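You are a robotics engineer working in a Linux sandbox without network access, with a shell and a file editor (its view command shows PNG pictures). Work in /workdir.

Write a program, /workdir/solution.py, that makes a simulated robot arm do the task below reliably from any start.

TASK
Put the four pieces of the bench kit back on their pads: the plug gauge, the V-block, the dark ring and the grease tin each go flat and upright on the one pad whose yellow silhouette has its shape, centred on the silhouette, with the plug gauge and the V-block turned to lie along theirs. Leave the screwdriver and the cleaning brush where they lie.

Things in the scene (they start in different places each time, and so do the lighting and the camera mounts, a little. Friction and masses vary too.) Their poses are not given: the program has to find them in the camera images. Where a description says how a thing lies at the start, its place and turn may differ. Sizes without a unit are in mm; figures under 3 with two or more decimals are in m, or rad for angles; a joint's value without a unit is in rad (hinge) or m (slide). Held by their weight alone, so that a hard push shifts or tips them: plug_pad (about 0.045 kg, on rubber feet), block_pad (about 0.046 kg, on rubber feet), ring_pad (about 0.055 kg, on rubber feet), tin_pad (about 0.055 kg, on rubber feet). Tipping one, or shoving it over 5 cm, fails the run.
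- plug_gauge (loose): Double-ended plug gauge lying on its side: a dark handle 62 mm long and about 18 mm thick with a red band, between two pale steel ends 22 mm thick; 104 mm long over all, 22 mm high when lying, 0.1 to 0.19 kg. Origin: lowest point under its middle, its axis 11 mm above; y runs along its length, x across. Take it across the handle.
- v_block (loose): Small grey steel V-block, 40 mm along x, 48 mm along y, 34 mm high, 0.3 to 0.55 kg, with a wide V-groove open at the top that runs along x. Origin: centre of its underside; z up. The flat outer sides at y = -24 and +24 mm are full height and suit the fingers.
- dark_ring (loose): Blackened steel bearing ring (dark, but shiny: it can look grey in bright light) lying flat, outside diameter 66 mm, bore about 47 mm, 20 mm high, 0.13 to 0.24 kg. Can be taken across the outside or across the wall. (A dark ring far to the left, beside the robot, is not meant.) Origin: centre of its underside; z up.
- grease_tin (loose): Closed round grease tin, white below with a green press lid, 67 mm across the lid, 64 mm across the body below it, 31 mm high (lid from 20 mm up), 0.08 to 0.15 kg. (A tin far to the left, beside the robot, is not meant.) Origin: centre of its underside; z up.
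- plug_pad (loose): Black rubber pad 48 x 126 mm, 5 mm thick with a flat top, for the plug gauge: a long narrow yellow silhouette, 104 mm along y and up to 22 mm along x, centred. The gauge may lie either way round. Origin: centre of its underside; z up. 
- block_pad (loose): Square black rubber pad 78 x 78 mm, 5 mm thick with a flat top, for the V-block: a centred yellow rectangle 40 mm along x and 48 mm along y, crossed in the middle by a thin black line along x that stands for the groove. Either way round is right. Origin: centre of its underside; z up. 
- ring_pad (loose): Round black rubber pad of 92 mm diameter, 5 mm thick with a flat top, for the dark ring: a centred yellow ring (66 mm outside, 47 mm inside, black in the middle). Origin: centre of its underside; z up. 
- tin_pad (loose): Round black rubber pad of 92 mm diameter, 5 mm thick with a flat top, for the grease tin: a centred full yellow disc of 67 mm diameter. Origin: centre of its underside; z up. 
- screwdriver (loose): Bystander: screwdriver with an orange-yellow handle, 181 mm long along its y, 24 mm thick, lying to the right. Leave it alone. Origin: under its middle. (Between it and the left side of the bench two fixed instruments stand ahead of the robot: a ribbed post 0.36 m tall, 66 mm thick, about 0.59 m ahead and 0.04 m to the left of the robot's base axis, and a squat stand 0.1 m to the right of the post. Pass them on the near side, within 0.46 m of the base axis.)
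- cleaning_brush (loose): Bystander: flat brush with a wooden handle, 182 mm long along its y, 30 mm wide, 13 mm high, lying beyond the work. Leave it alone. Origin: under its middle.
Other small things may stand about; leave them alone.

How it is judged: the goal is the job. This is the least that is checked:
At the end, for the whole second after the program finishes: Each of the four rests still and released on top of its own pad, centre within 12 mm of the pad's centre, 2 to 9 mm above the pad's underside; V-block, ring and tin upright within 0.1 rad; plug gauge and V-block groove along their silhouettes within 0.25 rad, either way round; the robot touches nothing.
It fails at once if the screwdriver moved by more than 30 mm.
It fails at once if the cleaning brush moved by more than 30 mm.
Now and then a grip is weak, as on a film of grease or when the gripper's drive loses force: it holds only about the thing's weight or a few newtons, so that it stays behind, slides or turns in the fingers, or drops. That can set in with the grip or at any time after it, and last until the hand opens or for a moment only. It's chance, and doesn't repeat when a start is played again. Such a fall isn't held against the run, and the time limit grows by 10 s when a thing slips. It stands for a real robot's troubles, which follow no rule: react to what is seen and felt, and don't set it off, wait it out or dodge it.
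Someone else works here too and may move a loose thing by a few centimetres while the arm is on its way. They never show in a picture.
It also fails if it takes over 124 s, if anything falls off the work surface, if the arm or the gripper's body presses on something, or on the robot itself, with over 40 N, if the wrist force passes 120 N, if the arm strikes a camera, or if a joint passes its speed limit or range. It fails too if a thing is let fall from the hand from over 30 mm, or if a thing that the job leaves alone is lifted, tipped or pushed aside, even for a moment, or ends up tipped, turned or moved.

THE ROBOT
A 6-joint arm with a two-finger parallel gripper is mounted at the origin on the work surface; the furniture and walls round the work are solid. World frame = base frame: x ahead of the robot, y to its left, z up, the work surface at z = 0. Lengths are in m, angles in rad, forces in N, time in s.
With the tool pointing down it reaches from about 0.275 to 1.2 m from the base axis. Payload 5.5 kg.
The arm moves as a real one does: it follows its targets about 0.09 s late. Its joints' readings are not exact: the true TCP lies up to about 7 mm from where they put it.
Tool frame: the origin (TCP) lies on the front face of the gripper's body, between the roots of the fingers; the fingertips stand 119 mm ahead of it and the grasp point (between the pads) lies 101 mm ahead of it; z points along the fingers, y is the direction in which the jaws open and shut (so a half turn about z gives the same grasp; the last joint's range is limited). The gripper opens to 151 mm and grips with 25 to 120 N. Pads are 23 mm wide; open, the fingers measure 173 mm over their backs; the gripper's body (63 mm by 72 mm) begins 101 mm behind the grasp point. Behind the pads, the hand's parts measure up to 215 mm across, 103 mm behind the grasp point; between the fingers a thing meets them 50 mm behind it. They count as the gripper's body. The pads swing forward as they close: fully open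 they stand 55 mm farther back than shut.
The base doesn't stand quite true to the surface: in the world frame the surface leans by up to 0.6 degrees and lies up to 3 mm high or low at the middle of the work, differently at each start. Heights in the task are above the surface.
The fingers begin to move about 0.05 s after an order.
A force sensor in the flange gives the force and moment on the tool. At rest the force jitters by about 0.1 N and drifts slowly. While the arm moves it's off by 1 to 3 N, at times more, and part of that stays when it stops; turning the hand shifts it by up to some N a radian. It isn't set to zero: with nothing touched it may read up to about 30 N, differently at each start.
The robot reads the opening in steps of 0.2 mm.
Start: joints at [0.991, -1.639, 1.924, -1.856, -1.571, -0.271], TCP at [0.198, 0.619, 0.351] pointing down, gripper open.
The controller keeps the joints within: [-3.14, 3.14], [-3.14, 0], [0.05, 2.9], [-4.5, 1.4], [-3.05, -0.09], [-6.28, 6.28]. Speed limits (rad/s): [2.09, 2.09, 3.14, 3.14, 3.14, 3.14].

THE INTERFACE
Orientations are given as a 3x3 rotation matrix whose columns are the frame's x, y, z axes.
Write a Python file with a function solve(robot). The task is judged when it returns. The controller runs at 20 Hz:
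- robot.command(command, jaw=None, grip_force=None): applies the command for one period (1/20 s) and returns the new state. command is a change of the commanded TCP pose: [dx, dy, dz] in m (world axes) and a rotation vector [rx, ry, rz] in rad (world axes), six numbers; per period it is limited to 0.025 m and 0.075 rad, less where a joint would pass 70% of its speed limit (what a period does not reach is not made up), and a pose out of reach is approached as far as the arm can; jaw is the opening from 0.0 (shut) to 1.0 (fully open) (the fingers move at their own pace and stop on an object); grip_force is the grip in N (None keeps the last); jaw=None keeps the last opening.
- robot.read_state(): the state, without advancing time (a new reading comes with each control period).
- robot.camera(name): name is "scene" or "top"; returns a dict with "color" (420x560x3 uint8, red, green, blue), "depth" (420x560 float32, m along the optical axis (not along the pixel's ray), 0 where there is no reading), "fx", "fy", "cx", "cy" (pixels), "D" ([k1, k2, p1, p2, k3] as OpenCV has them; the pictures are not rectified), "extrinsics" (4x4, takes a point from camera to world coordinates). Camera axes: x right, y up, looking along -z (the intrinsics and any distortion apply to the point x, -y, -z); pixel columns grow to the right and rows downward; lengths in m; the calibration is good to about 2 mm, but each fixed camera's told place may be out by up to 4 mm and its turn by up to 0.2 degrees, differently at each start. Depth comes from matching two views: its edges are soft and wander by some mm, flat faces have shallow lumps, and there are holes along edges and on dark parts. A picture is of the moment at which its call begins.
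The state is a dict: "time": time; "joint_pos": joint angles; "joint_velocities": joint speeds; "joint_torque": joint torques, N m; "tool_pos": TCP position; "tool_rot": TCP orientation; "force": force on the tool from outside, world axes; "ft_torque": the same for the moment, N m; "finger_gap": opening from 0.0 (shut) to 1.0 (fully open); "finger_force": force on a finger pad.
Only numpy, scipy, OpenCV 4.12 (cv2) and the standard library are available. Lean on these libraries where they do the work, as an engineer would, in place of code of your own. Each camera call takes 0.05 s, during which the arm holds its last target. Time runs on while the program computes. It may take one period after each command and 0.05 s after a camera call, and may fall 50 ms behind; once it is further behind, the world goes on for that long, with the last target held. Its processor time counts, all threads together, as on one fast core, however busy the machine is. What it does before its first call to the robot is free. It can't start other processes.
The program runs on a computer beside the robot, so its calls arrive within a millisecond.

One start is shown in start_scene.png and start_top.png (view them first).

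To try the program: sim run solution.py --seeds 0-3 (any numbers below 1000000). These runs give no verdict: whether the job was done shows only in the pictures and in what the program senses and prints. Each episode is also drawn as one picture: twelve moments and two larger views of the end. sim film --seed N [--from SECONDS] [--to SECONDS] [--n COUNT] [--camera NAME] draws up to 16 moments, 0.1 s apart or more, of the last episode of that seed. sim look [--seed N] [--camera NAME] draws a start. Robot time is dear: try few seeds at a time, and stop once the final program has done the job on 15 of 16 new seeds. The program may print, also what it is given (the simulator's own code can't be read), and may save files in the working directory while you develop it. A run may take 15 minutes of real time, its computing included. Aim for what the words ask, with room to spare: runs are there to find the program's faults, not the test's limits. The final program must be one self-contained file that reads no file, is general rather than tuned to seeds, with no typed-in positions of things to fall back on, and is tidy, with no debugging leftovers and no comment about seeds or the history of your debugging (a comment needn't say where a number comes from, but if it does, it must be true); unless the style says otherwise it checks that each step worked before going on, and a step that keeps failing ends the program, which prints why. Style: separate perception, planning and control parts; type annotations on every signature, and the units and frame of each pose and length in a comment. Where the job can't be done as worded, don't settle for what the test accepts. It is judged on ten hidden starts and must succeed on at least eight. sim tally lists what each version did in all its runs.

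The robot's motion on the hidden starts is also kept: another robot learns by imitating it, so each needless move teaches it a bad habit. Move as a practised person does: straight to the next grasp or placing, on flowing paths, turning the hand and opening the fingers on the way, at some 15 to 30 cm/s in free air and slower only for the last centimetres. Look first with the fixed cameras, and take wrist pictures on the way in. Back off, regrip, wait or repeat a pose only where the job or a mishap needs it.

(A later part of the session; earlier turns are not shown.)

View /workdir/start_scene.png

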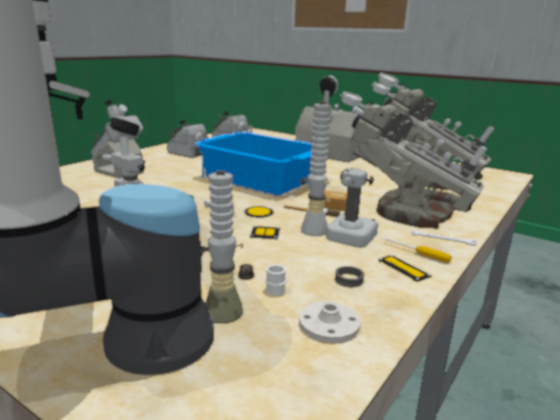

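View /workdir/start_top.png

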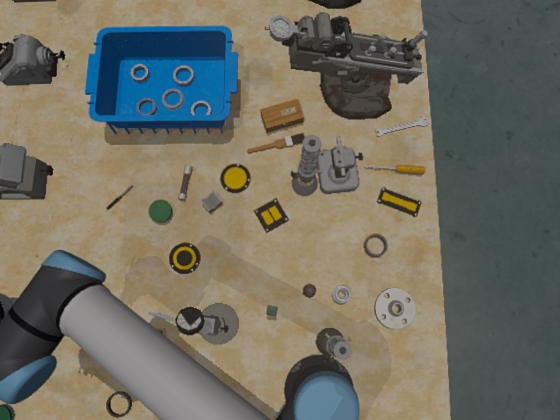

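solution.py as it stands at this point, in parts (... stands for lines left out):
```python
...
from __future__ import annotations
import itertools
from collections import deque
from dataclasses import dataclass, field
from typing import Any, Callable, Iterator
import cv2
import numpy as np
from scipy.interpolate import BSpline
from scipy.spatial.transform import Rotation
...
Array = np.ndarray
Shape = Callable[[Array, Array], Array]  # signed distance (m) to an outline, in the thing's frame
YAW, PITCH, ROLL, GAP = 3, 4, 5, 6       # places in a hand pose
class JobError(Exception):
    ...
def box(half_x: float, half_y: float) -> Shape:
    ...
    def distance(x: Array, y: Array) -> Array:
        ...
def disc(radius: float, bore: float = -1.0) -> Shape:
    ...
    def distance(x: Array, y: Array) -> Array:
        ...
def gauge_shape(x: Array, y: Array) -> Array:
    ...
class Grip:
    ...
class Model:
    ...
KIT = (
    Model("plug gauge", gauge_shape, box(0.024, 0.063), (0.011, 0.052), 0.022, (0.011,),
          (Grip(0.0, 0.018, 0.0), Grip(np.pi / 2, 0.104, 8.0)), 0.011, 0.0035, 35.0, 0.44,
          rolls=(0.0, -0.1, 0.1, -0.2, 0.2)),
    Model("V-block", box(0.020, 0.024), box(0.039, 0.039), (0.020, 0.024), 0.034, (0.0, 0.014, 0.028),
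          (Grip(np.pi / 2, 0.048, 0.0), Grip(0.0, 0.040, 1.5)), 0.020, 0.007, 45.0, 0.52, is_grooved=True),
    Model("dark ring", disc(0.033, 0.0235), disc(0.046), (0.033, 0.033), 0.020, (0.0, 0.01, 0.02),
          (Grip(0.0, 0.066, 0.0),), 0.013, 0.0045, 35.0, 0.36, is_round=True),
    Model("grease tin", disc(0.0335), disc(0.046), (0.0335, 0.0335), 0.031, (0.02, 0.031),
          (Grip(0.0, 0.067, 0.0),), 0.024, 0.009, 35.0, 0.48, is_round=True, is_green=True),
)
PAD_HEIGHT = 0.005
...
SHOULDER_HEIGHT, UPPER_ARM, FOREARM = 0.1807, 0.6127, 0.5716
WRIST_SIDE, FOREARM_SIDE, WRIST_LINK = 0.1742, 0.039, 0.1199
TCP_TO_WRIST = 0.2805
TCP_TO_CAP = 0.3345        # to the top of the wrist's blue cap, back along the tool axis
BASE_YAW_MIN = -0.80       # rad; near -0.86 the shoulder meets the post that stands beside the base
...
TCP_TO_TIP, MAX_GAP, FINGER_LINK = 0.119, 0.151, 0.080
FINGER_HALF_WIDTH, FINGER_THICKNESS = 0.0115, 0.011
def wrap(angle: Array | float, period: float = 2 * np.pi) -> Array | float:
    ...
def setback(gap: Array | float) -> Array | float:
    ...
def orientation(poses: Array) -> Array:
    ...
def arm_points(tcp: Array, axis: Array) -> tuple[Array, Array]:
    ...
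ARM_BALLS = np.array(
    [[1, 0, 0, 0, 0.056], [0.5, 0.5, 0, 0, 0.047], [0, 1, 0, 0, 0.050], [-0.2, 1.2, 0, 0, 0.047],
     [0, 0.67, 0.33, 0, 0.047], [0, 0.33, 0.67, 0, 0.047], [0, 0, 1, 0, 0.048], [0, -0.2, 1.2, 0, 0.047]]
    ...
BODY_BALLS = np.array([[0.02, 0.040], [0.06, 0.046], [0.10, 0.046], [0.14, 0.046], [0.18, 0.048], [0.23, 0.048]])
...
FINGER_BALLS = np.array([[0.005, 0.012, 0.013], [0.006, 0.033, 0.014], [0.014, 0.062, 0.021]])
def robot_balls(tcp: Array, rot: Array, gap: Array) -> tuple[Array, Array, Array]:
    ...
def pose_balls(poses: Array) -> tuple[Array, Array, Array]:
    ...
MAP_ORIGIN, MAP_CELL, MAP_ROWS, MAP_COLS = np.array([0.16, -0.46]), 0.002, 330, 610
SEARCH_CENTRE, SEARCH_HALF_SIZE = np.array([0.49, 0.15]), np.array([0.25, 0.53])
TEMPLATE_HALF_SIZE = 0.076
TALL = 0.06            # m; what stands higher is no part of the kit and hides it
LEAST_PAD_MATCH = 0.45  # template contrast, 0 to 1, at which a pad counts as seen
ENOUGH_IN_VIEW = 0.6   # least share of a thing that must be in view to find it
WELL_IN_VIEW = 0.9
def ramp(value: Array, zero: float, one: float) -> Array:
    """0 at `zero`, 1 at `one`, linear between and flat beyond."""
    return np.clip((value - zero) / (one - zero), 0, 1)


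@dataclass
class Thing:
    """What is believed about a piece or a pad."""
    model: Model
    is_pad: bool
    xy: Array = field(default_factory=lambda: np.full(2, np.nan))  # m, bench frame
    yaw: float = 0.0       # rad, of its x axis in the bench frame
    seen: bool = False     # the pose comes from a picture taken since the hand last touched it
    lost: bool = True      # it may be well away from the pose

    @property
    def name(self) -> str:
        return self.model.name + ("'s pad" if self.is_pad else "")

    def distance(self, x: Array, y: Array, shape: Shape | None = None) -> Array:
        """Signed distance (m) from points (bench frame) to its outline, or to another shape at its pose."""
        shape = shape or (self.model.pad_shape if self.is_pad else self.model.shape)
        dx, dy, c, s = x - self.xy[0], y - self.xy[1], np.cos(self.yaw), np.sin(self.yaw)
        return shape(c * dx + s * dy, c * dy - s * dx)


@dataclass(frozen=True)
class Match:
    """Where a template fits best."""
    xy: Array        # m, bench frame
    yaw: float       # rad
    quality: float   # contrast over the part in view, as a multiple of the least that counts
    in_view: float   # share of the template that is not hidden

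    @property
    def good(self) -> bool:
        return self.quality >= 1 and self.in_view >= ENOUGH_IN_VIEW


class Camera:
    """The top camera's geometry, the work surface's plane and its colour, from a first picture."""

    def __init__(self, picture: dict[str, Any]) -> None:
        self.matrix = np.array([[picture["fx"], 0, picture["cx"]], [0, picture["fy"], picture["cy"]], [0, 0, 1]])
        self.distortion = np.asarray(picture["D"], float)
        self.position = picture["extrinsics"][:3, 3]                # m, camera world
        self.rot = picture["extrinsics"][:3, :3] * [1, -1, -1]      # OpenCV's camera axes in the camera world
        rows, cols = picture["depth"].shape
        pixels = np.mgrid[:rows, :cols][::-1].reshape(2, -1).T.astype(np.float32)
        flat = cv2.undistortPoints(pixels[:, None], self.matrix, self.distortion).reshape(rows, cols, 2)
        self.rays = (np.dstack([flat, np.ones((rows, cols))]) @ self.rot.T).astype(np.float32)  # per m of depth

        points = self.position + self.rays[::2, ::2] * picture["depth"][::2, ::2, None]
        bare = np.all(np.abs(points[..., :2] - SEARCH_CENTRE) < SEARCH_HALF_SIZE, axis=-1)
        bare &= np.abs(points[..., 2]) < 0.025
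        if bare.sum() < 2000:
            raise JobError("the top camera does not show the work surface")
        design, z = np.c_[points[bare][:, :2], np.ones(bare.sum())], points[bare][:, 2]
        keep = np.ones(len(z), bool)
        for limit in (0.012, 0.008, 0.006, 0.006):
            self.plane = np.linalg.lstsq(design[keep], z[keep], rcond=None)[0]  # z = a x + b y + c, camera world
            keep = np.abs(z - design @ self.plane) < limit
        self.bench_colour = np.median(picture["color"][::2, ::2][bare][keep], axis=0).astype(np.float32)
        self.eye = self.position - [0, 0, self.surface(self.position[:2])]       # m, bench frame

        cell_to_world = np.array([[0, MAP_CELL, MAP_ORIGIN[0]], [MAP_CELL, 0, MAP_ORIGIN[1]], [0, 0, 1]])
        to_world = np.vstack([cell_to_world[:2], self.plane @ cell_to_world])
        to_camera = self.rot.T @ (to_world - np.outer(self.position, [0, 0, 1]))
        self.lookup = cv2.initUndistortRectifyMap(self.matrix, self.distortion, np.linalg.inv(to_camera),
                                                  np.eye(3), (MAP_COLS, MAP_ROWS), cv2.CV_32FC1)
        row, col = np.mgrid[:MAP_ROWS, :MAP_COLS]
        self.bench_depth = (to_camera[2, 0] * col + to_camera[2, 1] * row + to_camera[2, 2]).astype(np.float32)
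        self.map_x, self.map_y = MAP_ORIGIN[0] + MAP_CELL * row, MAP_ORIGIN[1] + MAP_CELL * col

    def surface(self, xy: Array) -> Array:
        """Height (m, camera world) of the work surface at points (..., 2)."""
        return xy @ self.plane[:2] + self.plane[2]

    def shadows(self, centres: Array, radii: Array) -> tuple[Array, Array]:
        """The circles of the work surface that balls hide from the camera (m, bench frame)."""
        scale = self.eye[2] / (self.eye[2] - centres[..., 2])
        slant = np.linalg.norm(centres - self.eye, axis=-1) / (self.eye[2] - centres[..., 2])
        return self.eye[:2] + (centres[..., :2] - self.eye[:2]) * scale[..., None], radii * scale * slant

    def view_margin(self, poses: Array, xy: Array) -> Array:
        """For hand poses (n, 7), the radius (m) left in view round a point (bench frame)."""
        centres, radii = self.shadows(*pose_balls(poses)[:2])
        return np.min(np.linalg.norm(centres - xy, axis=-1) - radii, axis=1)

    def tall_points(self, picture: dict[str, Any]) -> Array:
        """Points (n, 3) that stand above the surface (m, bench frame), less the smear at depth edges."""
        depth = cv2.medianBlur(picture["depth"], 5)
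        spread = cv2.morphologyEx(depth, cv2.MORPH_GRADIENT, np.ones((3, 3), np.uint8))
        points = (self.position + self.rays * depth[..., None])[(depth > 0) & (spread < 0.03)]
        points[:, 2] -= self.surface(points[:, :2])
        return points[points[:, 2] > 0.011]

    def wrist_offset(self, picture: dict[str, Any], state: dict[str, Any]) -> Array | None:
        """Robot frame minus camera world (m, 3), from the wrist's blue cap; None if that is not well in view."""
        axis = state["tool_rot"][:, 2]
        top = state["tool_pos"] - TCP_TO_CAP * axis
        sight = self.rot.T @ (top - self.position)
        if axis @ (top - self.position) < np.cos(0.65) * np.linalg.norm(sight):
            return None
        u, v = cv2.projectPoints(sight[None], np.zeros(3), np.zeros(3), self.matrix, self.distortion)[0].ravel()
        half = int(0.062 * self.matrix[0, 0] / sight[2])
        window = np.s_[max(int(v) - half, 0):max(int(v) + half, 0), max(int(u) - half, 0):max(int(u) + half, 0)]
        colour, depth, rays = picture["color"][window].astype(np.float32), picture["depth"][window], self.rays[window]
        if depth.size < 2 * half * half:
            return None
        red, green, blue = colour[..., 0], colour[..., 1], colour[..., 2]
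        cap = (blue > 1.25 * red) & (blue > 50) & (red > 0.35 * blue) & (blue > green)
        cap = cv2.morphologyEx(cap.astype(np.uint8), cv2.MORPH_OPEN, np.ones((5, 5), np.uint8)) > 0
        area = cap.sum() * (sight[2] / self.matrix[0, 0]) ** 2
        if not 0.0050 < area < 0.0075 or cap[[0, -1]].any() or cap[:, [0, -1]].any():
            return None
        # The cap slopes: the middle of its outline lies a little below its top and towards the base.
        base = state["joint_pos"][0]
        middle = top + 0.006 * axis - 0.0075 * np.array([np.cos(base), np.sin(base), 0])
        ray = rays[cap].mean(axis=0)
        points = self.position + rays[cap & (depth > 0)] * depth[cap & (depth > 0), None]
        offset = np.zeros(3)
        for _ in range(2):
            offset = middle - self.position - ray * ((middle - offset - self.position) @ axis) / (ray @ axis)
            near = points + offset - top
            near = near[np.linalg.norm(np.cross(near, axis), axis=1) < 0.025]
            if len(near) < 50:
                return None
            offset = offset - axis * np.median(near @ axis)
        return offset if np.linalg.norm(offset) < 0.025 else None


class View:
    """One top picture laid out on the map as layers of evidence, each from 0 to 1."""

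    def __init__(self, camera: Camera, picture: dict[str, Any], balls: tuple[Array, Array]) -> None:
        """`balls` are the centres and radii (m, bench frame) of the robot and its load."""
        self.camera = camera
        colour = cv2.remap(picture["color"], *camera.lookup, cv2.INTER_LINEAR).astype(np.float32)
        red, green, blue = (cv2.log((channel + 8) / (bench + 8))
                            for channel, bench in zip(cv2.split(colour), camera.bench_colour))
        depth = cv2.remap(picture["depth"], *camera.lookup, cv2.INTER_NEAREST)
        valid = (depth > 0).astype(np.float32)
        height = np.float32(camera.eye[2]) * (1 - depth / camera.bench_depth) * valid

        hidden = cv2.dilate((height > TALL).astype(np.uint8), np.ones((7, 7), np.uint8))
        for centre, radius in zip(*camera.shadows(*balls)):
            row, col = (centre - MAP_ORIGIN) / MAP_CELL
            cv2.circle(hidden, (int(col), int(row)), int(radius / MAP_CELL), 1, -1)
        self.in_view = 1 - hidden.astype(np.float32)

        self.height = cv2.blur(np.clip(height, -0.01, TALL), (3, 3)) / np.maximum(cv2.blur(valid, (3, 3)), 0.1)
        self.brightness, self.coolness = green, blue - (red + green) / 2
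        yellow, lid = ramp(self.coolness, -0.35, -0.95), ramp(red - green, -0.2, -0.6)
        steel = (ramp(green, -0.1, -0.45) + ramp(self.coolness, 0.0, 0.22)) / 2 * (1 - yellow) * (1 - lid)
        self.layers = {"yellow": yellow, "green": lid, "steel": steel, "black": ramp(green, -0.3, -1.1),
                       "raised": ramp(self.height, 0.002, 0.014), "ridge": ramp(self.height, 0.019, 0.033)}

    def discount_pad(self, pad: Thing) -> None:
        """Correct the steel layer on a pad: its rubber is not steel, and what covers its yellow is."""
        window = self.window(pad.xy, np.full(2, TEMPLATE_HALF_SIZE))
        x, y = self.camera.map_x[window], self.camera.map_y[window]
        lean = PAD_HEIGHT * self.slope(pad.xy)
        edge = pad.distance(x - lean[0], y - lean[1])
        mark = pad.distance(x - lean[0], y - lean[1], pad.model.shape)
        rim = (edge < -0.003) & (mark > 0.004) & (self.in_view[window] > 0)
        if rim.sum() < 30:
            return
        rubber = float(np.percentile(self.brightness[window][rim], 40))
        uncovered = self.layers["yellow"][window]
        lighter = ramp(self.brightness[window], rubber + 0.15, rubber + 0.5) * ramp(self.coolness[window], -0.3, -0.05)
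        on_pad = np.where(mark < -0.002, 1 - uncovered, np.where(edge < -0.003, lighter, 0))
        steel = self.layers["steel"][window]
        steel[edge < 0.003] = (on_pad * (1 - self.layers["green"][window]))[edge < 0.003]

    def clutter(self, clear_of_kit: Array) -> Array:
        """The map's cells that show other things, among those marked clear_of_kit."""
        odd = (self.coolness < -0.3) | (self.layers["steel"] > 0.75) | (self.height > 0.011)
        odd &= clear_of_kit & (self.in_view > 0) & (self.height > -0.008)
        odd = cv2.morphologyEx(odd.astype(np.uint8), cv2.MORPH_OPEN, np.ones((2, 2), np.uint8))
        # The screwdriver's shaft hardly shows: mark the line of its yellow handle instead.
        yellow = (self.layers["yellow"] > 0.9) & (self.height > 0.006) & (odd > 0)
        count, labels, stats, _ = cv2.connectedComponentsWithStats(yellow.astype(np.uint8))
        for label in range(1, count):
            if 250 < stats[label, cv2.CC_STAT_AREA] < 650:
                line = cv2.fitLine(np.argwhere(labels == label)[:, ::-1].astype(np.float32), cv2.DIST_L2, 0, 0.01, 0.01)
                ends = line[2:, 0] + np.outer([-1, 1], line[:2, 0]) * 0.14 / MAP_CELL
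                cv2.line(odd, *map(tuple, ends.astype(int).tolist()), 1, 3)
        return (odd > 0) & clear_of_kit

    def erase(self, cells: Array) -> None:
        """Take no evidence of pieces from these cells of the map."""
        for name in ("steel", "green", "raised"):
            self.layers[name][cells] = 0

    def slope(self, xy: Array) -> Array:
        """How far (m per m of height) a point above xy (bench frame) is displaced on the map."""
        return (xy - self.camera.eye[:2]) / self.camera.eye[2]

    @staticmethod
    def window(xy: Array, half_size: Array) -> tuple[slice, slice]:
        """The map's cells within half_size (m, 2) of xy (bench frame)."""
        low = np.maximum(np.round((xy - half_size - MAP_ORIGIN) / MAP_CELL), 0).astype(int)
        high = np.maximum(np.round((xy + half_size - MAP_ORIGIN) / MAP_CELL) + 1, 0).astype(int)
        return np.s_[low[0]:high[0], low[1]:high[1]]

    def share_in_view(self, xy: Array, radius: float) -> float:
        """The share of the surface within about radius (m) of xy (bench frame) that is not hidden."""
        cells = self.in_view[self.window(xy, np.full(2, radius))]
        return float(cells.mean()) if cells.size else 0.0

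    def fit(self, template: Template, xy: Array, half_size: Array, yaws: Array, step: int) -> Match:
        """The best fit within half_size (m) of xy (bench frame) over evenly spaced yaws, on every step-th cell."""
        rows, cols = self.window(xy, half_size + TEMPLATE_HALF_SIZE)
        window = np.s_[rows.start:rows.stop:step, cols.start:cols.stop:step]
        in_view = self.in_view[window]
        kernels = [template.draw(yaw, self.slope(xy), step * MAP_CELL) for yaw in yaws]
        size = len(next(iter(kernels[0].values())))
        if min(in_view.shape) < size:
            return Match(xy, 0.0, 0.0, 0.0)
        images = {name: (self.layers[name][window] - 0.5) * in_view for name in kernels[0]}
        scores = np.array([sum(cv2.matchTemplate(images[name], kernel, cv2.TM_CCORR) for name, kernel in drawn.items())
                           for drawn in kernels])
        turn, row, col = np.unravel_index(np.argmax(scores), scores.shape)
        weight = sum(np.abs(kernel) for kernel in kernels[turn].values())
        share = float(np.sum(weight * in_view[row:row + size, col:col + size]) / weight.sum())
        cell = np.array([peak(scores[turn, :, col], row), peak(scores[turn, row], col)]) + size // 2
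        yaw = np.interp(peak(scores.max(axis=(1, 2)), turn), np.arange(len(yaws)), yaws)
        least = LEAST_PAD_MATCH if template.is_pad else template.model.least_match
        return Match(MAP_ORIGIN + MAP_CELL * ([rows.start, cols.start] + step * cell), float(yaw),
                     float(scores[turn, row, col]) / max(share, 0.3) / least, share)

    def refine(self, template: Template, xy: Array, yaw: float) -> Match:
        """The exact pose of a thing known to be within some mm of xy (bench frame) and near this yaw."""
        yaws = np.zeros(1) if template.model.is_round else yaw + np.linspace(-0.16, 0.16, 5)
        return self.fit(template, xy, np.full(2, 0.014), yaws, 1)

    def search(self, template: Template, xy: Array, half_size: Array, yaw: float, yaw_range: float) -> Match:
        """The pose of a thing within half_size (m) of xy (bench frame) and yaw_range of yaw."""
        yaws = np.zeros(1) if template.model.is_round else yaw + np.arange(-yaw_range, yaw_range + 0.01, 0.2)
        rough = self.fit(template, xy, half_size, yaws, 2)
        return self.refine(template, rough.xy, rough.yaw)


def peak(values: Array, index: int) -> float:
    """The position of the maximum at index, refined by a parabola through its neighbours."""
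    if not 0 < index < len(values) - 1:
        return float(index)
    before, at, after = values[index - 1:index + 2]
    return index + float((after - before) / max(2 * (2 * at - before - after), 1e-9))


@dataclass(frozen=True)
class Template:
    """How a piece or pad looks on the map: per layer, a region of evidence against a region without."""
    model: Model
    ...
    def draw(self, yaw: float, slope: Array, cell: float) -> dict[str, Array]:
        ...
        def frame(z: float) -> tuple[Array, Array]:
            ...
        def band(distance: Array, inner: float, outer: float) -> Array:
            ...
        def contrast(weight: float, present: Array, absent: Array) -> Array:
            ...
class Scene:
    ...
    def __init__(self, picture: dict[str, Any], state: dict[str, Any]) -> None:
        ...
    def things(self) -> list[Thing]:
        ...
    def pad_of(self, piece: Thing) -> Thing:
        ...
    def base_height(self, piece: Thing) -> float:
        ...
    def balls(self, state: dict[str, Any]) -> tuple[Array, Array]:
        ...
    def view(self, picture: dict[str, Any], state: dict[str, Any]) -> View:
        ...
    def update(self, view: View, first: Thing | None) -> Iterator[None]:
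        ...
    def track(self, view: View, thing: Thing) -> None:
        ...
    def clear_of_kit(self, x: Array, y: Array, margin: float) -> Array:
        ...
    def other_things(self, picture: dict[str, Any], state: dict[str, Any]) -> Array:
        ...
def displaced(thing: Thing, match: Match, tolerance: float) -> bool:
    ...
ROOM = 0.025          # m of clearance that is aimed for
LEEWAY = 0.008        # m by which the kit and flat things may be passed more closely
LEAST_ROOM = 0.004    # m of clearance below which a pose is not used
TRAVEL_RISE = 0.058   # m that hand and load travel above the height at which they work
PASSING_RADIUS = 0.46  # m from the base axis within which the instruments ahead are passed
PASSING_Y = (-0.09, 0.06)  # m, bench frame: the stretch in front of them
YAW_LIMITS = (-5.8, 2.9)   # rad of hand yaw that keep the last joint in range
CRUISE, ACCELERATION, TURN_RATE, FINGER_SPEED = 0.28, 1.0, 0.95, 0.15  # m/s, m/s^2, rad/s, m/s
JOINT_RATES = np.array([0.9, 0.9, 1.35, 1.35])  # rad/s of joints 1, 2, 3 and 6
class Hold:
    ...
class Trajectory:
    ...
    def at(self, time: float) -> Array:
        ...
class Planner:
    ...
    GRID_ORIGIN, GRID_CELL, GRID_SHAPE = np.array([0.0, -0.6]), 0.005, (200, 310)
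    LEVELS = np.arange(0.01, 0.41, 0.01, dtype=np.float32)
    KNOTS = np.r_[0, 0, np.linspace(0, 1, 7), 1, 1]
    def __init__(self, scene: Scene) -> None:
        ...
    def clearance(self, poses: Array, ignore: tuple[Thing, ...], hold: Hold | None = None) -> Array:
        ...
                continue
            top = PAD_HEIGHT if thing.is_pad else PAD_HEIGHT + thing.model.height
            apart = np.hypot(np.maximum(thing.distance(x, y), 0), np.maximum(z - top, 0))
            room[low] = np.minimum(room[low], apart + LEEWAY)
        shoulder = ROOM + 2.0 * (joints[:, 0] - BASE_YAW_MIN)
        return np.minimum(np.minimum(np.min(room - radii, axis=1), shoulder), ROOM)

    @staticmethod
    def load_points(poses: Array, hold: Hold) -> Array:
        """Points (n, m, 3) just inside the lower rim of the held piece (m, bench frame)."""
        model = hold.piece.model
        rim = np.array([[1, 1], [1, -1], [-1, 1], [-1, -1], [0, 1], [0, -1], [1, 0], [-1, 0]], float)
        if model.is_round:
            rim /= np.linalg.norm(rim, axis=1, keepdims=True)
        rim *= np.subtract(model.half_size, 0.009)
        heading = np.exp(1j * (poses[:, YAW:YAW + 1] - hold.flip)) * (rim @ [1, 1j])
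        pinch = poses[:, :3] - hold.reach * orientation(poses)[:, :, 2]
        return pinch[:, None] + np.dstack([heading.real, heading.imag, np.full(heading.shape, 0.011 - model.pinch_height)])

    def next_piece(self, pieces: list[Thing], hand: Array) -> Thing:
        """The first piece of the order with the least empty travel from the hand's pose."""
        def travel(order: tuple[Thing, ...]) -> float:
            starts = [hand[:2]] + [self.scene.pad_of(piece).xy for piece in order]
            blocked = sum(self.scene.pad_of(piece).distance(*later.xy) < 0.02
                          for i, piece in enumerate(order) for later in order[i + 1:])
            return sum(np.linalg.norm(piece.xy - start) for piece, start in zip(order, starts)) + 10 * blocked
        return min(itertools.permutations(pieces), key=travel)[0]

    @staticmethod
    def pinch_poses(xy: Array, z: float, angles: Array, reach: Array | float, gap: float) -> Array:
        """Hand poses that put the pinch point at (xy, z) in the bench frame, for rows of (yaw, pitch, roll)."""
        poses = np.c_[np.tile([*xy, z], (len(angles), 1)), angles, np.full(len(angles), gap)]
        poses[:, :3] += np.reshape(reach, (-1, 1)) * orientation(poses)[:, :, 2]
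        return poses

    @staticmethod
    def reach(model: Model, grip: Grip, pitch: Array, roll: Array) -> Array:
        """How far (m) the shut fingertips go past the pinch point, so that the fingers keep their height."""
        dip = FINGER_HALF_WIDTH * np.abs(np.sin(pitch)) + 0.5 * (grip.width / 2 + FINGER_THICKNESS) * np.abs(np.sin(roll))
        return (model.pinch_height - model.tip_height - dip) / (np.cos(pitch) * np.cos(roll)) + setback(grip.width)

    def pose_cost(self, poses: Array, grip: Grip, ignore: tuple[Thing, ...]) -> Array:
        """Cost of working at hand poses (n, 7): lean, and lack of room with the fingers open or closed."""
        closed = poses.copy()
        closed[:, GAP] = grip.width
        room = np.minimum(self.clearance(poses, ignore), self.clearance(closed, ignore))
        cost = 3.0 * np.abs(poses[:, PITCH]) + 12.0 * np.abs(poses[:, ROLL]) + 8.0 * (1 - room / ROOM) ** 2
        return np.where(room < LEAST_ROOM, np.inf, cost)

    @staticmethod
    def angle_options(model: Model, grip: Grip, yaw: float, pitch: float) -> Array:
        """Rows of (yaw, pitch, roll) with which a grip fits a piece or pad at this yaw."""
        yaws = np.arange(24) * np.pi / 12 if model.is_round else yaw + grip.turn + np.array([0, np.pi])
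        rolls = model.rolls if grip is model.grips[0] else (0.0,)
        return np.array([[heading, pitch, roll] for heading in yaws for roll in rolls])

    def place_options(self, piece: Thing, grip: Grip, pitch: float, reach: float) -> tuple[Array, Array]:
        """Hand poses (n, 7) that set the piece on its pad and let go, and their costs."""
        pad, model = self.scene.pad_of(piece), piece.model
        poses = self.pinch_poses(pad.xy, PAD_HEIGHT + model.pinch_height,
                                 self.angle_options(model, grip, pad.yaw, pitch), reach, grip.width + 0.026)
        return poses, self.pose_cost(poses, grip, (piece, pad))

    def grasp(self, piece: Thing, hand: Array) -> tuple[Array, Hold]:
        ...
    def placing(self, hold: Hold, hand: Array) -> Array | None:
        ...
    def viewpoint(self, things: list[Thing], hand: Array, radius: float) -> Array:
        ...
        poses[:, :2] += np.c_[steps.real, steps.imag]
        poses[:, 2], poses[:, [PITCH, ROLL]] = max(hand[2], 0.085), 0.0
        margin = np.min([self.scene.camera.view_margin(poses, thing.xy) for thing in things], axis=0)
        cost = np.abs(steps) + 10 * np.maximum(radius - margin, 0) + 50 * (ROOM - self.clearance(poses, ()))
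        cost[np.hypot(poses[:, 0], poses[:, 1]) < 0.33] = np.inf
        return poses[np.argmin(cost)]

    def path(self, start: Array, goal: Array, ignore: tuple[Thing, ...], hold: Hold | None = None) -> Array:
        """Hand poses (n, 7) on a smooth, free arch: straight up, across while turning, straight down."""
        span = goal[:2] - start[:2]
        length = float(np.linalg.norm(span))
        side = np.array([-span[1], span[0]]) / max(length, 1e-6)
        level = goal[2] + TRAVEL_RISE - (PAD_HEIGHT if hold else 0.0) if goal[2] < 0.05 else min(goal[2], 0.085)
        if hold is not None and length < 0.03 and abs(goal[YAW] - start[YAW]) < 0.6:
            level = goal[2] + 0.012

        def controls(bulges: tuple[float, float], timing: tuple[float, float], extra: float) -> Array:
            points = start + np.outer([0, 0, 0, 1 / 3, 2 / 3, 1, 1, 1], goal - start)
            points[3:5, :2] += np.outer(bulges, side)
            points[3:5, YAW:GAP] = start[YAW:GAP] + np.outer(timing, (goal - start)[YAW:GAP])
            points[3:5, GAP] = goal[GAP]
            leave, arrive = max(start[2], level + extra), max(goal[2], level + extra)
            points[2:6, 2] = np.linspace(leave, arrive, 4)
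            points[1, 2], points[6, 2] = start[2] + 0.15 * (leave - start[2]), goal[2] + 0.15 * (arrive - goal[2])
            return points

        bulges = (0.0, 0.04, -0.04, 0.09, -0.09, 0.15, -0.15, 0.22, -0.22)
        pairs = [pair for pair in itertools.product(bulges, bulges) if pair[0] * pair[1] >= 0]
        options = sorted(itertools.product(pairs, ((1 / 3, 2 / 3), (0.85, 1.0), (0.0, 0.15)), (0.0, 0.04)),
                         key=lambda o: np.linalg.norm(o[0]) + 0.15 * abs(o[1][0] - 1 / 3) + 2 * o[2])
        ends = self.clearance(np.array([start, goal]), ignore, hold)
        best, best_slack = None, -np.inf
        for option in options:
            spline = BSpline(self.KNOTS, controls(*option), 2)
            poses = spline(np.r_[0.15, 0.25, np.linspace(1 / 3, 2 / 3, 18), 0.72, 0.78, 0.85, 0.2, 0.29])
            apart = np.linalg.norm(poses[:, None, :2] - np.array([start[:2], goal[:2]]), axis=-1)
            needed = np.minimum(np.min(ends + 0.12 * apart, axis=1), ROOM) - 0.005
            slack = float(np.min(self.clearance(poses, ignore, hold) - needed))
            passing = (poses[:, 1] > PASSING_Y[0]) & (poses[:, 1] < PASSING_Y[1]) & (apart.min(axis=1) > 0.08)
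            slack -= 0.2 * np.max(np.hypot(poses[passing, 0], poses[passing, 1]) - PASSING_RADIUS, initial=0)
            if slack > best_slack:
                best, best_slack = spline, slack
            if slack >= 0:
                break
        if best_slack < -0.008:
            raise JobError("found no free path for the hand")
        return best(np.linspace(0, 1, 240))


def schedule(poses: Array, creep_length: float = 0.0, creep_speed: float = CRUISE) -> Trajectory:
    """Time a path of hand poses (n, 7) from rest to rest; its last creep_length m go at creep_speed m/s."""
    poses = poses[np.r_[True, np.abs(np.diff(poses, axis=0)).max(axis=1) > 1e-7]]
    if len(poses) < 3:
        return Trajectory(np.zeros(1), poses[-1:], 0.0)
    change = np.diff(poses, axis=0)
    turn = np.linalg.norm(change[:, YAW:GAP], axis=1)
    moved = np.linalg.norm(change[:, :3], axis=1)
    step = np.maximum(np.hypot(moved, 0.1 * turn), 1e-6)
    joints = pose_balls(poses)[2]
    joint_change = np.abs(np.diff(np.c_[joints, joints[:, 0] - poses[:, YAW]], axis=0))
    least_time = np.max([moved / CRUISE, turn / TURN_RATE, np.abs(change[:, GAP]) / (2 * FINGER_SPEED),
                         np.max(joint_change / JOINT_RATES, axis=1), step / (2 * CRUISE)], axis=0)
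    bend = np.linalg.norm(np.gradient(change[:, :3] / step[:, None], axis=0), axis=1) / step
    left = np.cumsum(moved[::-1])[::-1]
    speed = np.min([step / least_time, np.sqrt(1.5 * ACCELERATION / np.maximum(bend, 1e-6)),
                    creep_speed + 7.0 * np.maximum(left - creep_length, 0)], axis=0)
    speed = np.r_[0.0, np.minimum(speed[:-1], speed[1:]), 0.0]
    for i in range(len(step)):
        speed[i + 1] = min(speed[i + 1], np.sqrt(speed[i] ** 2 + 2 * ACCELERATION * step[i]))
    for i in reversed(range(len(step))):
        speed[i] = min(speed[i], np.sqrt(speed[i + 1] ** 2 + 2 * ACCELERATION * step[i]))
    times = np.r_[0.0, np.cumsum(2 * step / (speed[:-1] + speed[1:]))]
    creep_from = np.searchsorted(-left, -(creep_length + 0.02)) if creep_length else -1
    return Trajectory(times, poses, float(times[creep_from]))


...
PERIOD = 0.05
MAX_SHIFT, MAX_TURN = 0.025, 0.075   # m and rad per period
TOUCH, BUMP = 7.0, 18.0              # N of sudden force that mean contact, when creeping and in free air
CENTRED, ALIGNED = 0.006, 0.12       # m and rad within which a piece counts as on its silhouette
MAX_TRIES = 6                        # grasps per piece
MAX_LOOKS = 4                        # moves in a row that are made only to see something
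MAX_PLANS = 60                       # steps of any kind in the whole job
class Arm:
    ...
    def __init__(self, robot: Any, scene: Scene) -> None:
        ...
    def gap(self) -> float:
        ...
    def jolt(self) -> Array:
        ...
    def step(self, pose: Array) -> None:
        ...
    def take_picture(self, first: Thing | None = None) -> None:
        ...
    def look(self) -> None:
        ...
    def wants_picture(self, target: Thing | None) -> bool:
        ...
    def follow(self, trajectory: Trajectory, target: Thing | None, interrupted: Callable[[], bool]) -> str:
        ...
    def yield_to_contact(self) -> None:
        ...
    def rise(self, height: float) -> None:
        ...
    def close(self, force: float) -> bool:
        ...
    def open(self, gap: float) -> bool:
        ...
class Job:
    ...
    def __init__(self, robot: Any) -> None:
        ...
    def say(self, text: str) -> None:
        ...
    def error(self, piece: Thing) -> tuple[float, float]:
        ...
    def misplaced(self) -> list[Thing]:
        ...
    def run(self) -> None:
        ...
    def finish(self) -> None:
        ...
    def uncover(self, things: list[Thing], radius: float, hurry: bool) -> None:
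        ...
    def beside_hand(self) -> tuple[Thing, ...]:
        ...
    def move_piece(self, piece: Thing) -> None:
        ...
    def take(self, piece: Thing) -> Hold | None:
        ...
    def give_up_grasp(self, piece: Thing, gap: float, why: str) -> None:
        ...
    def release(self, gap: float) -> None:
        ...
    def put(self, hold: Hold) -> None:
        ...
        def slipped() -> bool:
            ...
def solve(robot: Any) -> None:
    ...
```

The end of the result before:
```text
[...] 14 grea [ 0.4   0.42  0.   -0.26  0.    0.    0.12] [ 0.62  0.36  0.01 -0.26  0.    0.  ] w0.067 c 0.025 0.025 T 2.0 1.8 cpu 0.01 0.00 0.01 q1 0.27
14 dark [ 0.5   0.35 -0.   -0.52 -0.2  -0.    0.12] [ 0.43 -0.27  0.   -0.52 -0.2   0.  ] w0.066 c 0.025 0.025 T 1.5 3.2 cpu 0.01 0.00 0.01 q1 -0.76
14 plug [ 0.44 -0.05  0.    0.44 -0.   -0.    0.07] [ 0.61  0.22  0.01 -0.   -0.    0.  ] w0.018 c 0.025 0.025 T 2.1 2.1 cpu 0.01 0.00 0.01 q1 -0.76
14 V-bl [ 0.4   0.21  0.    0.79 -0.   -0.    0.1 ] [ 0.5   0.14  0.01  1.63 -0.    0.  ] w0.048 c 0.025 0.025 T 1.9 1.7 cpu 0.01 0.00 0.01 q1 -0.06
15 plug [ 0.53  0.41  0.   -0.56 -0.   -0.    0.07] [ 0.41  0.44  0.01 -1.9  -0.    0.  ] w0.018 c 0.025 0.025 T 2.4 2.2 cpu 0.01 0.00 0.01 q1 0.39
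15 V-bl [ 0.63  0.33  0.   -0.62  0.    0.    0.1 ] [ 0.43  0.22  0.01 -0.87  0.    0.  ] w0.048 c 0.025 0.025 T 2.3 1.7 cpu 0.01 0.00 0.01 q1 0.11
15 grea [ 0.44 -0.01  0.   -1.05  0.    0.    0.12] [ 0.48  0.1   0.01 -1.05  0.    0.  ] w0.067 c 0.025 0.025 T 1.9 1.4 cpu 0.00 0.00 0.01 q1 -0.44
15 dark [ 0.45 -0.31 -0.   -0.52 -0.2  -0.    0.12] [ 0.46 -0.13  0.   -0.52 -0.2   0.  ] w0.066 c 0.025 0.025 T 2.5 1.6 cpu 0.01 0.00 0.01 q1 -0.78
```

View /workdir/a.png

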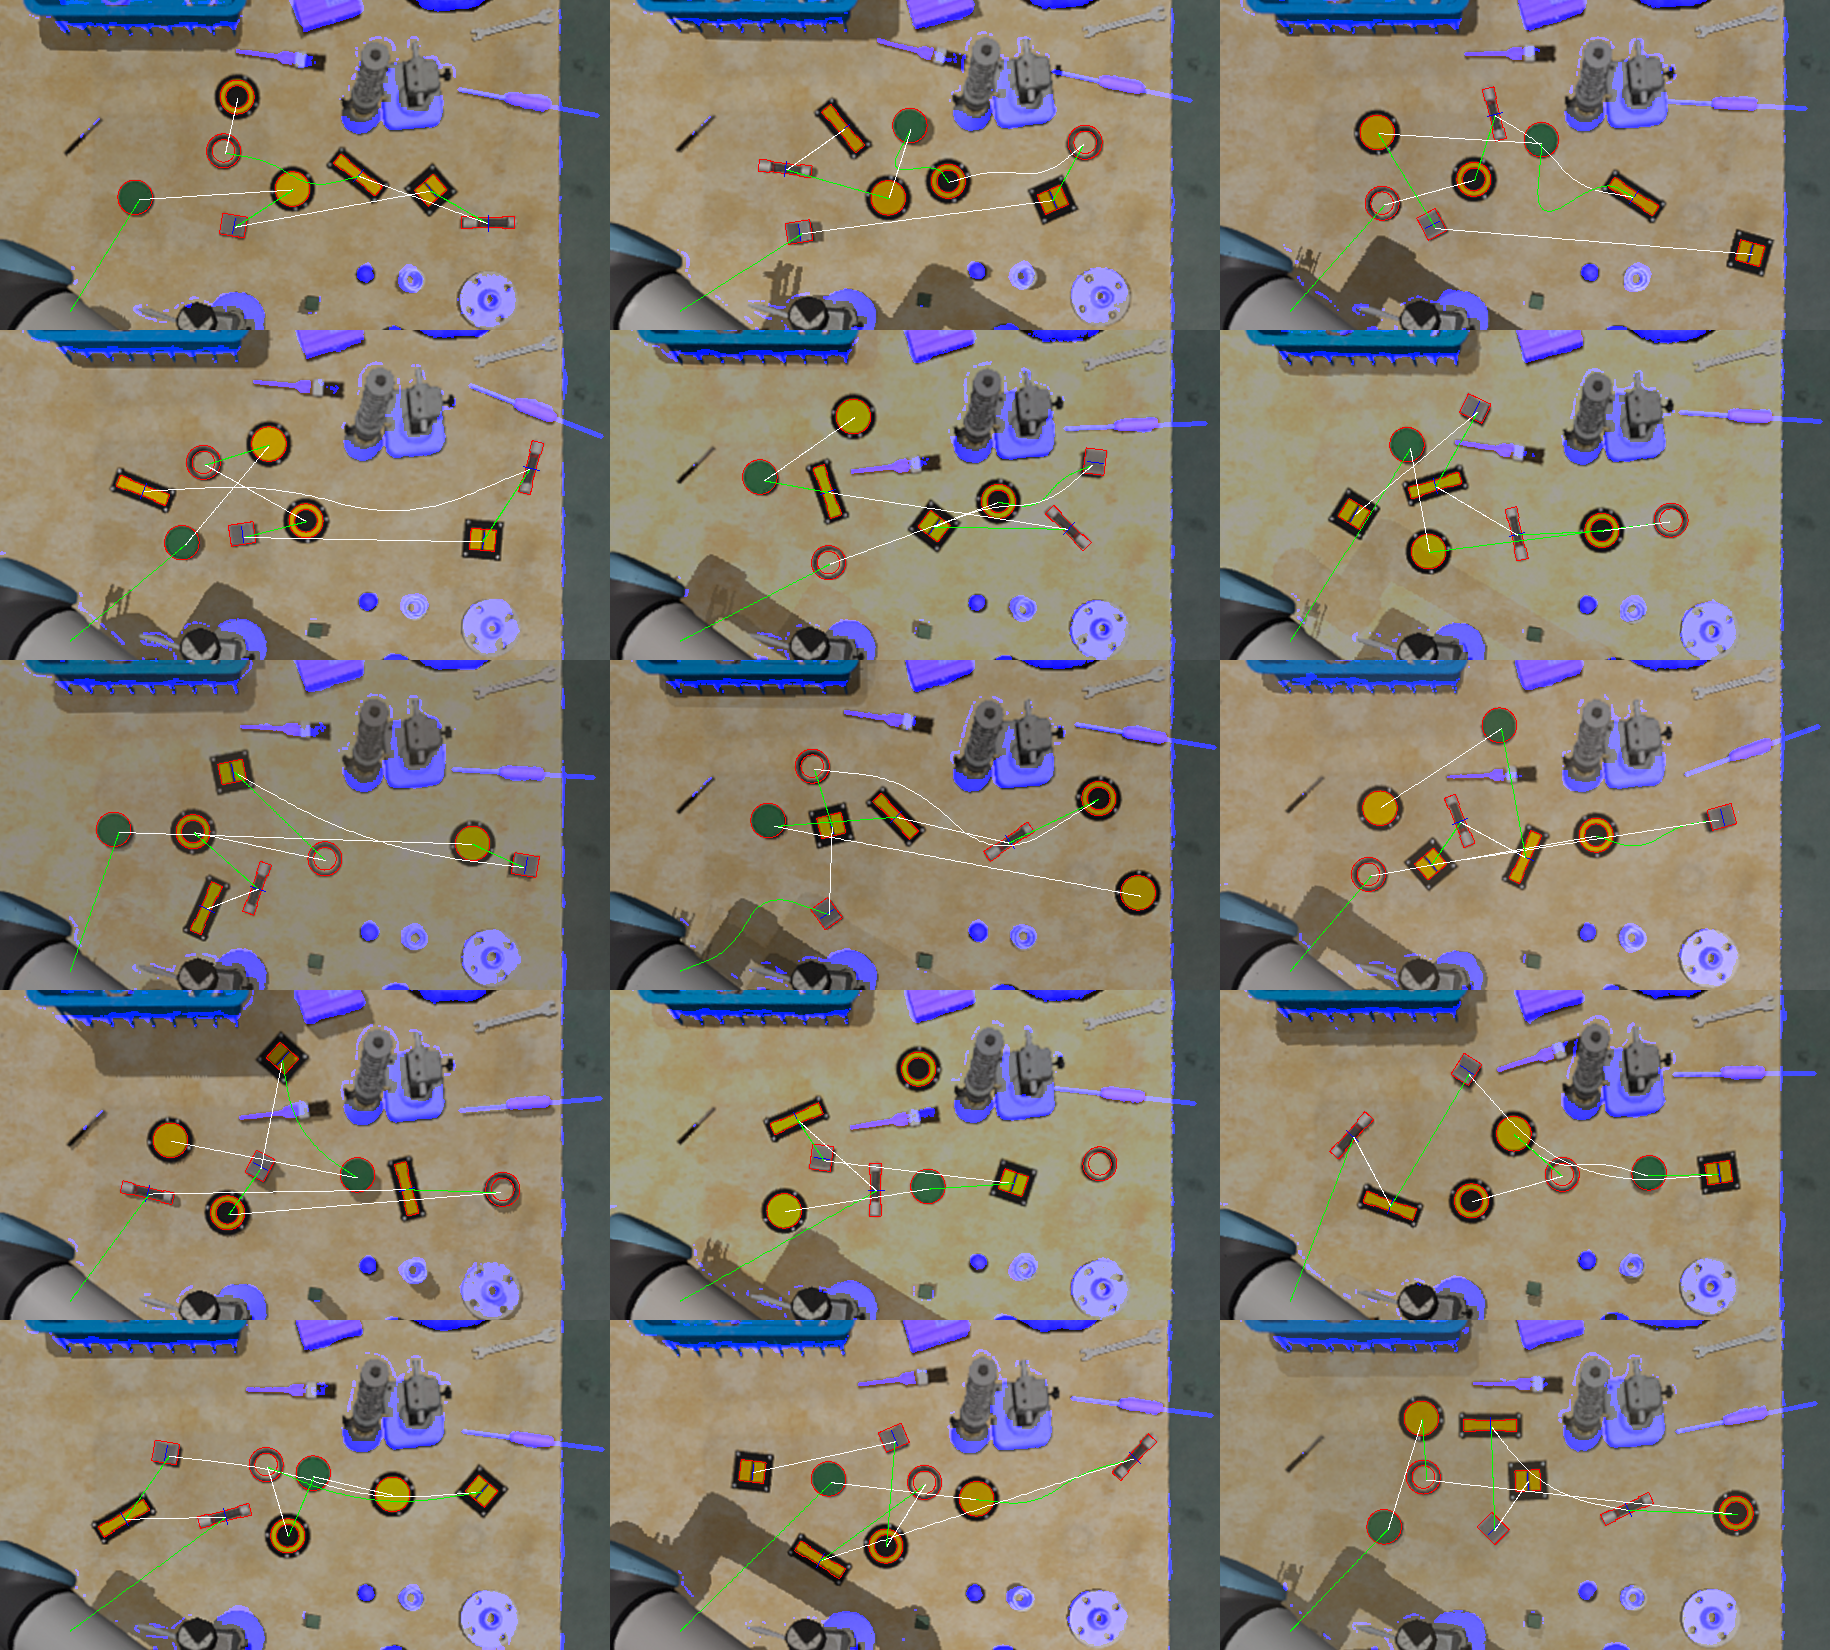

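```bash
cd /workdir; cat > rp.py <<'E'
s=open('solution.py').read()
def rep(a,b):
    global s
    assert s.count(a)==1,(s.count(a),a);s=s.replace(a,b)
def between(a,b,new):
    global s
    i=s.index(a);j=s.index(b,i);s=s[:i]+new+s[j:]
def save():open('solution.py','w').write(s)
E
cat > p2.py <<'E'
from rp import *
rep("odd &= clear_of_kit & (self.in_view > 0) &","odd &= clear_of_kit & (cv2.erode(self.in_view, np.ones((9, 9), np.uint8)) > 0) &")
between("    def path(self","def schedule(",'''    @staticmethod
    def routes(start: Array, goal: Array) -> list[tuple[Array, tuple[float, float], float]]:
        """Ways across from start to goal (hand poses), the most direct first. Each is two points to
        steer by (2, 2; m, bench frame), the share of the turning done at each, and extra height (m)."""
        span = goal[:2] - start[:2]
        inward = np.array([-span[1], span[0]]) / max(float(np.linalg.norm(span)), 1e-6)
        inward *= -1 if inward @ (start[:2] + goal[:2]) > 0 else 1
        routes = []
        for along in ((1 / 3, 2 / 3), (0.1, 2 / 3), (1 / 3, 0.9), (0.1, 0.9), (0.5, 1.1), (-0.1, 0.5)):
            for bulges in itertools.product((-0.09, -0.04, 0.0, 0.04, 0.08, 0.13, 0.2), repeat=2):
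                if bulges[0] * bulges[1] < 0 or along != (1 / 3, 2 / 3) and sum(bulges) <= 0:
                    continue
                vias = start[:2] + np.outer(along, span) + np.outer(bulges, inward)
                legs = np.diff(np.vstack([start[:2], vias, goal[:2]]), axis=0)
                cost = np.linalg.norm(legs, axis=1).sum() + 0.15 * np.linalg.norm(np.diff(legs, axis=0))
                routes += [(cost + fuss + 1.5 * extra, (vias, timing, extra)) for extra in (0.0, 0.04)
                           for timing, fuss in (((1 / 3, 2 / 3), 0.0), ((0.85, 1.0), 0.04), ((0.0, 0.15), 0.04))]
        return [route for _, route in sorted(routes, key=lambda entry: entry[0])]

    def path(self, start: Array, goal: Array, ignore: tuple[Thing, ...], hold: Hold | None = None) -> Array:
        """Hand poses (n, 7) on a smooth, free arch: straight up, across while turning, straight down."""
        level = goal[2] + TRAVEL_RISE - (PAD_HEIGHT if hold else 0.0) if goal[2] < 0.05 else min(goal[2], 0.085)
        if hold is not None and np.linalg.norm(goal[:2] - start[:2]) < 0.03 and abs(goal[YAW] - start[YAW]) < 0.6:
            level = goal[2] + 0.012
        checked = BSpline(self.KNOTS, np.eye(8), 2)(np.r_[0.15, np.linspace(0.2, 0.8, 25), 0.85])
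        ends = self.clearance(np.array([start, goal]), ignore, hold)
        best, best_slack = None, -np.inf
        for vias, timing, extra in self.routes(start, goal):
            points = np.array([start] * 3 + [goal] * 5)  # control points of a quadratic spline
            points[3:5, :2] = vias
            points[3:5, YAW:GAP] = start[YAW:GAP] + np.outer(timing, (goal - start)[YAW:GAP])
            leave, arrive = max(start[2], level + extra), max(goal[2], level + extra)
            points[2:6, 2] = np.linspace(leave, arrive, 4)
            points[1, 2], points[6, 2] = start[2] + 0.15 * (leave - start[2]), goal[2] + 0.15 * (arrive - goal[2])
            poses = checked @ points
            apart = np.linalg.norm(poses[:, None, :2] - np.array([start[:2], goal[:2]]), axis=-1)
            passing = (poses[:, 1] > PASSING_Y[0]) & (poses[:, 1] < PASSING_Y[1]) & (apart.min(axis=1) > 0.08)
            slack = -0.2 * np.max(np.hypot(poses[passing, 0], poses[passing, 1]) - PASSING_RADIUS, initial=0)
            if slack <= best_slack:
                continue
            needed = np.minimum(np.min(ends + 0.1 * apart, axis=1), ROOM) - 0.006
            slack += min(float(np.min(self.clearance(poses, ignore, hold) - np.maximum(needed, ends.min() / 2))), 0)
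            if slack > best_slack:
                best, best_slack = points, slack
            if slack >= 0:
                break
        if best_slack < -0.008:
            raise JobError("found no free path for the hand")
        return BSpline(self.KNOTS, best, 2)(np.linspace(0, 1, 240))


''')
save()
E
python3 p2.py; python3 t2.py | awk '{print}' | grep -E "no free|no grasp|^(2|7|10) "
cat > wrap.py <<'E'


import pickle as _pk, time as _t, os as _os
class _Rec:
    def __init__(s,r):s.r=r;s.log=[];s.pics=[];s.job=None
    def read_state(s):return s.r.read_state()
    def command(s,c,**k):
        st=s.r.command(c,**k);a=s.job.arm
        s.log.append((st,a.tcp+c[:3],a.pose.copy(),a.offset.copy(),a.gripping));return st
    def camera(s,n):
        st=s.r.read_state();p=s.r.camera(n)
        s.pics.append((st,p,[(t.xy.copy(),t.yaw,t.seen,t.lost) for t in s.job.scene.things] if s.job else None));return p
def solve(robot):
    r=_Rec(robot)
    try:
        r.job=Job(r);r.job.run()
    except JobError as e:print('Stopped:',e)
    finally:
        print('offset',r.job.scene.offset.round(4),r.job.scene.offset_samples,'pics',len(r.pics))
        last=(robot.camera('top'),robot.camera('scene'))
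        _os.makedirs('logs',exist_ok=True);n='logs/%d.pkl'%(_t.time_ns()%10**13//10**6);print(n)
        _pk.dump((r.log,r.pics,last,[(t.xy.copy(),t.yaw,t.seen,t.lost) for t in r.job.scene.things]),open(n,'wb'))
E
cat > go.sh <<'E'
cat solution.py wrap.py > dev.py; sim run dev.py --seeds $1
E
sh go.sh 0-2
```

```text
2 dark [ 0.41  0.43 -0.   -0.26  0.    0.    0.12] [ 0.46  0.25  0.   -0.26  0.    0.  ] w0.066 c 0.025 0.025 T 2.0 1.6 cpu 0.00 0.01 0.01 q1 0.16
2 plug [ 0.59  0.21  0.   -1.33 -0.   -0.    0.07] [ 0.43 -0.07  0.01 -0.58 -0.    0.  ] w0.018 c 0.025 0.025 T 2.1 2.1 cpu 0.01 0.01 0.01 q1 -0.57
2 grea [0.53 0.12 0.   0.   0.   0.   0.12] [0.55 0.44 0.01 0.   0.   0.  ] w0.067 c 0.020 0.020 T 2.1 2.1 cpu 0.01 0.04 0.01 q1 -0.57
2 V-bl [ 0.36  0.33  0.01 -1.09 -0.5  -0.    0.09] [ 0.31 -0.3   0.02 -0.28 -0.5   0.  ] w0.040 c 0.025 0.025 T 2.3 3.2 cpu 0.02 0.01 0.01 q1 -0.79
7 V-bl [ 0.31  0.32  0.    0.63 -0.   -0.    0.1 ] [ 0.49  0.32  0.01  1.81 -0.    0.  ] w0.048 c 0.020 0.025 T 2.4 2.1 cpu 0.01 0.02 0.01 q1 0.27
7 dark [ 0.6   0.35 -0.    1.31  0.    0.    0.12] [ 0.54 -0.22  0.    1.31  0.    0.  ] w0.066 c 0.025 0.025 T 1.6 3.3 cpu 0.00 0.01 0.03 q1 -0.71
7 plug [ 0.45 -0.04  0.    0.59  0.    0.    0.07] [ 0.51  0.19  0.01 -0.8   0.    0.  ] w0.018 c 0.025 0.025 T 1.8 2.3 cpu 0.01 0.01 0.01 q1 -0.69
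7 grea [ 0.49  0.43  0.01 -0.79 -0.4  -0.    0.12] [ 0.35 -0.3   0.01 -0.79 -0.4   0.  ] w0.067 c 0.025 0.025 T 1.9 3.6 cpu 0.01 0.01 0.01 q1 -0.75
10 plug [ 0.42  0.23  0.   -1.58 -0.   -0.    0.07] [ 0.56  0.38  0.01 -2.73 -0.    0.  ] w0.018 c 0.024 0.025 T 2.6 2.1 cpu 0.01 0.01 0.01 q1 0.12
10 V-bl [ 0.48  0.33  0.   -3.27  0.    0.    0.1 ] [ 0.43 -0.05  0.01 -1.9   0.    0.  ] w0.048 c 0.025 0.025 T 1.6 2.5 cpu 0.01 0.01 0.01 q1 -0.52
10 dark [ 0.47 -0.22 -0.   -1.83 -0.   -0.    0.12] [ 0.66  0.14  0.   -1.83 -0.    0.  ] w0.066 c 0.025 0.018 T 1.7 3.0 cpu 0.01 0.01 0.18 q1 -0.78
10 grea [ 0.42  0.12  0.   -1.83 -0.   -0.    0.12] [ 0.38  0.41  0.01 -1.83 -0.    0.  ] w0.067 c 0.018 0.025 T 2.1 2.0 cpu 0.00 0.03 0.01 q1 -0.12
seed 0: stopped at 33.59 s: the program stopped with an error, or used up its computing time (33.59 s, 0.19 s of it while the program computed)
  peaks (forces smoothed over 0.04 s; joint_speed as a share of its limit): {'wrist_N': 89.96, 'joint_speed': 0.52}
  printed:
    Traceback (most recent call last):
      File "/workdir/dev.py", line 1190, in solve
        _pk.dump((r.log,r.pics,last,[(t.xy.copy(),t.yaw,t.seen,t.lost) for t in r.job.scene.things]),open(n,'wb'))
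        ~~~~~~~~^^^^^^^^^^^^^^^^^^^^^^^^^^^^^^^^^^^^^^^^^^^^^^^^^^^^^^^^^^^^^^^^^^^^^^^^^^^^^^^^^^^^^^^^^^^^^^^^^^
    OSError: [Errno 27] File too large
      4.7 s: set the grease tin down
      4.8 s: no grip on the dark ring: the fingers came down on something
      9.8 s: set the dark ring down
     10.3 s: no grip on the V-block: the fingers closed to 63 mm
     16.5 s: set the V-block down
     16.6 s: no grip on the plug gauge: the fingers came down on something
     24.5 s: set the plug gauge down
     25.0 s: no grip on the grease tin: the fingers closed to 16 mm
     28.8 s: set the grease tin down
     30.7 s: set the dark ring down
     30.8 s: touched something while moving aside
    Stopped: cannot find the dark ring or the grease tin
    offset [-0.0047  0.0008  0.0051] 38 pics 42
    logs/8351360.pkl
seed 1: stopped at 46.59 s: the program stopped with an error, or used up its computing time (46.59 s, 0.24 s of it while the program computed)
  peaks (forces smoothed over 0.04 s; joint_speed as a share of its limit): {'wrist_N': 66.04, 'joint_speed': 0.55}
  printed:
    Traceback (most recent call last):
      File "/workdir/dev.py", line 1190, in solve
        _pk.dump((r.log,r.pics,last,[(t.xy.copy(),t.yaw,t.seen,t.lost) for t in r.job.scene.things]),open(n,'wb'))
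        ~~~~~~~~^^^^^^^^^^^^^^^^^^^^^^^^^^^^^^^^^^^^^^^^^^^^^^^^^^^^^^^^^^^^^^^^^^^^^^^^^^^^^^^^^^^^^^^^^^^^^^^^^^
    OSError: [Errno 27] File too large
      4.8 s: set the grease tin down
      5.3 s: no grip on the V-block: the fingers closed to 65 mm
     11.7 s: set the V-block down
     12.1 s: no grip on the plug gauge: the fingers closed to 48 mm
     17.9 s: set the plug gauge down
     20.8 s: set the grease tin down
     20.9 s: no grip on the dark ring: the fingers came down on something
     25.0 s: set the V-block down
     25.5 s: no grip on the plug gauge: the fingers closed to 47 mm
     29.1 s: set the plug gauge down
     31.5 s: no grip on the dark ring: the fingers closed to 63 mm
     35.4 s: no grip on the dark ring: the fingers closed to 63 mm
     38.6 s: no grip on the dark ring: the fingers closed to 63 mm
     41.8 s: no grip on the dark ring: the fingers closed to 63 mm
     45.0 s: no grip on the dark ring: the fingers closed to 63 mm
    Stopped: the dark ring is still not on its pad after 6 grasps
    offset [ 0.0005 -0.0021  0.0051] 54 pics 58
    logs/8372316.pkl
seed 2: ran (35.79 s, 0.29 s of it while the program computed)
  peaks (forces smoothed over 0.04 s; joint_speed as a share of its limit): {'wrist_N': 54.3, 'joint_speed': 0.45}; upsets: ['plug_gauge was moved 19 mm at 1.4 s']
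  printed:
      5.8 s: set the V-block down
      5.9 s: no grip on the dark ring: the fingers came down on something
     11.2 s: set the V-block down
     11.3 s: no grip on the dark ring: the fingers came down on something
     14.8 s: no grip on the dark ring: the fingers closed to 63 mm
     20.2 s: set the V-block down
     20.3 s: no grip on the dark ring: the fingers came down on something
     25.5 s: set the V-block down
     25.6 s: no grip on the dark ring: the fingers came down on something
     30.0 s: set the V-block down
     30.1 s: no grip on the dark ring: the fingers came down on something
     34.4 s: set the V-block down
    Stopped: the dark ring is still not on its pad after 6 grasps
    offset [-0.0041  0.0005  0.0025] 33 pics 37
    logs/8360682.pkl
seed 0 drawn, picture: /workdir/pics/film_26_0.png
seed 1 drawn, picture: /workdir/pics/film_26_1.png
seed 2 drawn, picture: /workdir/pics/film_26_2.png
3 run
```

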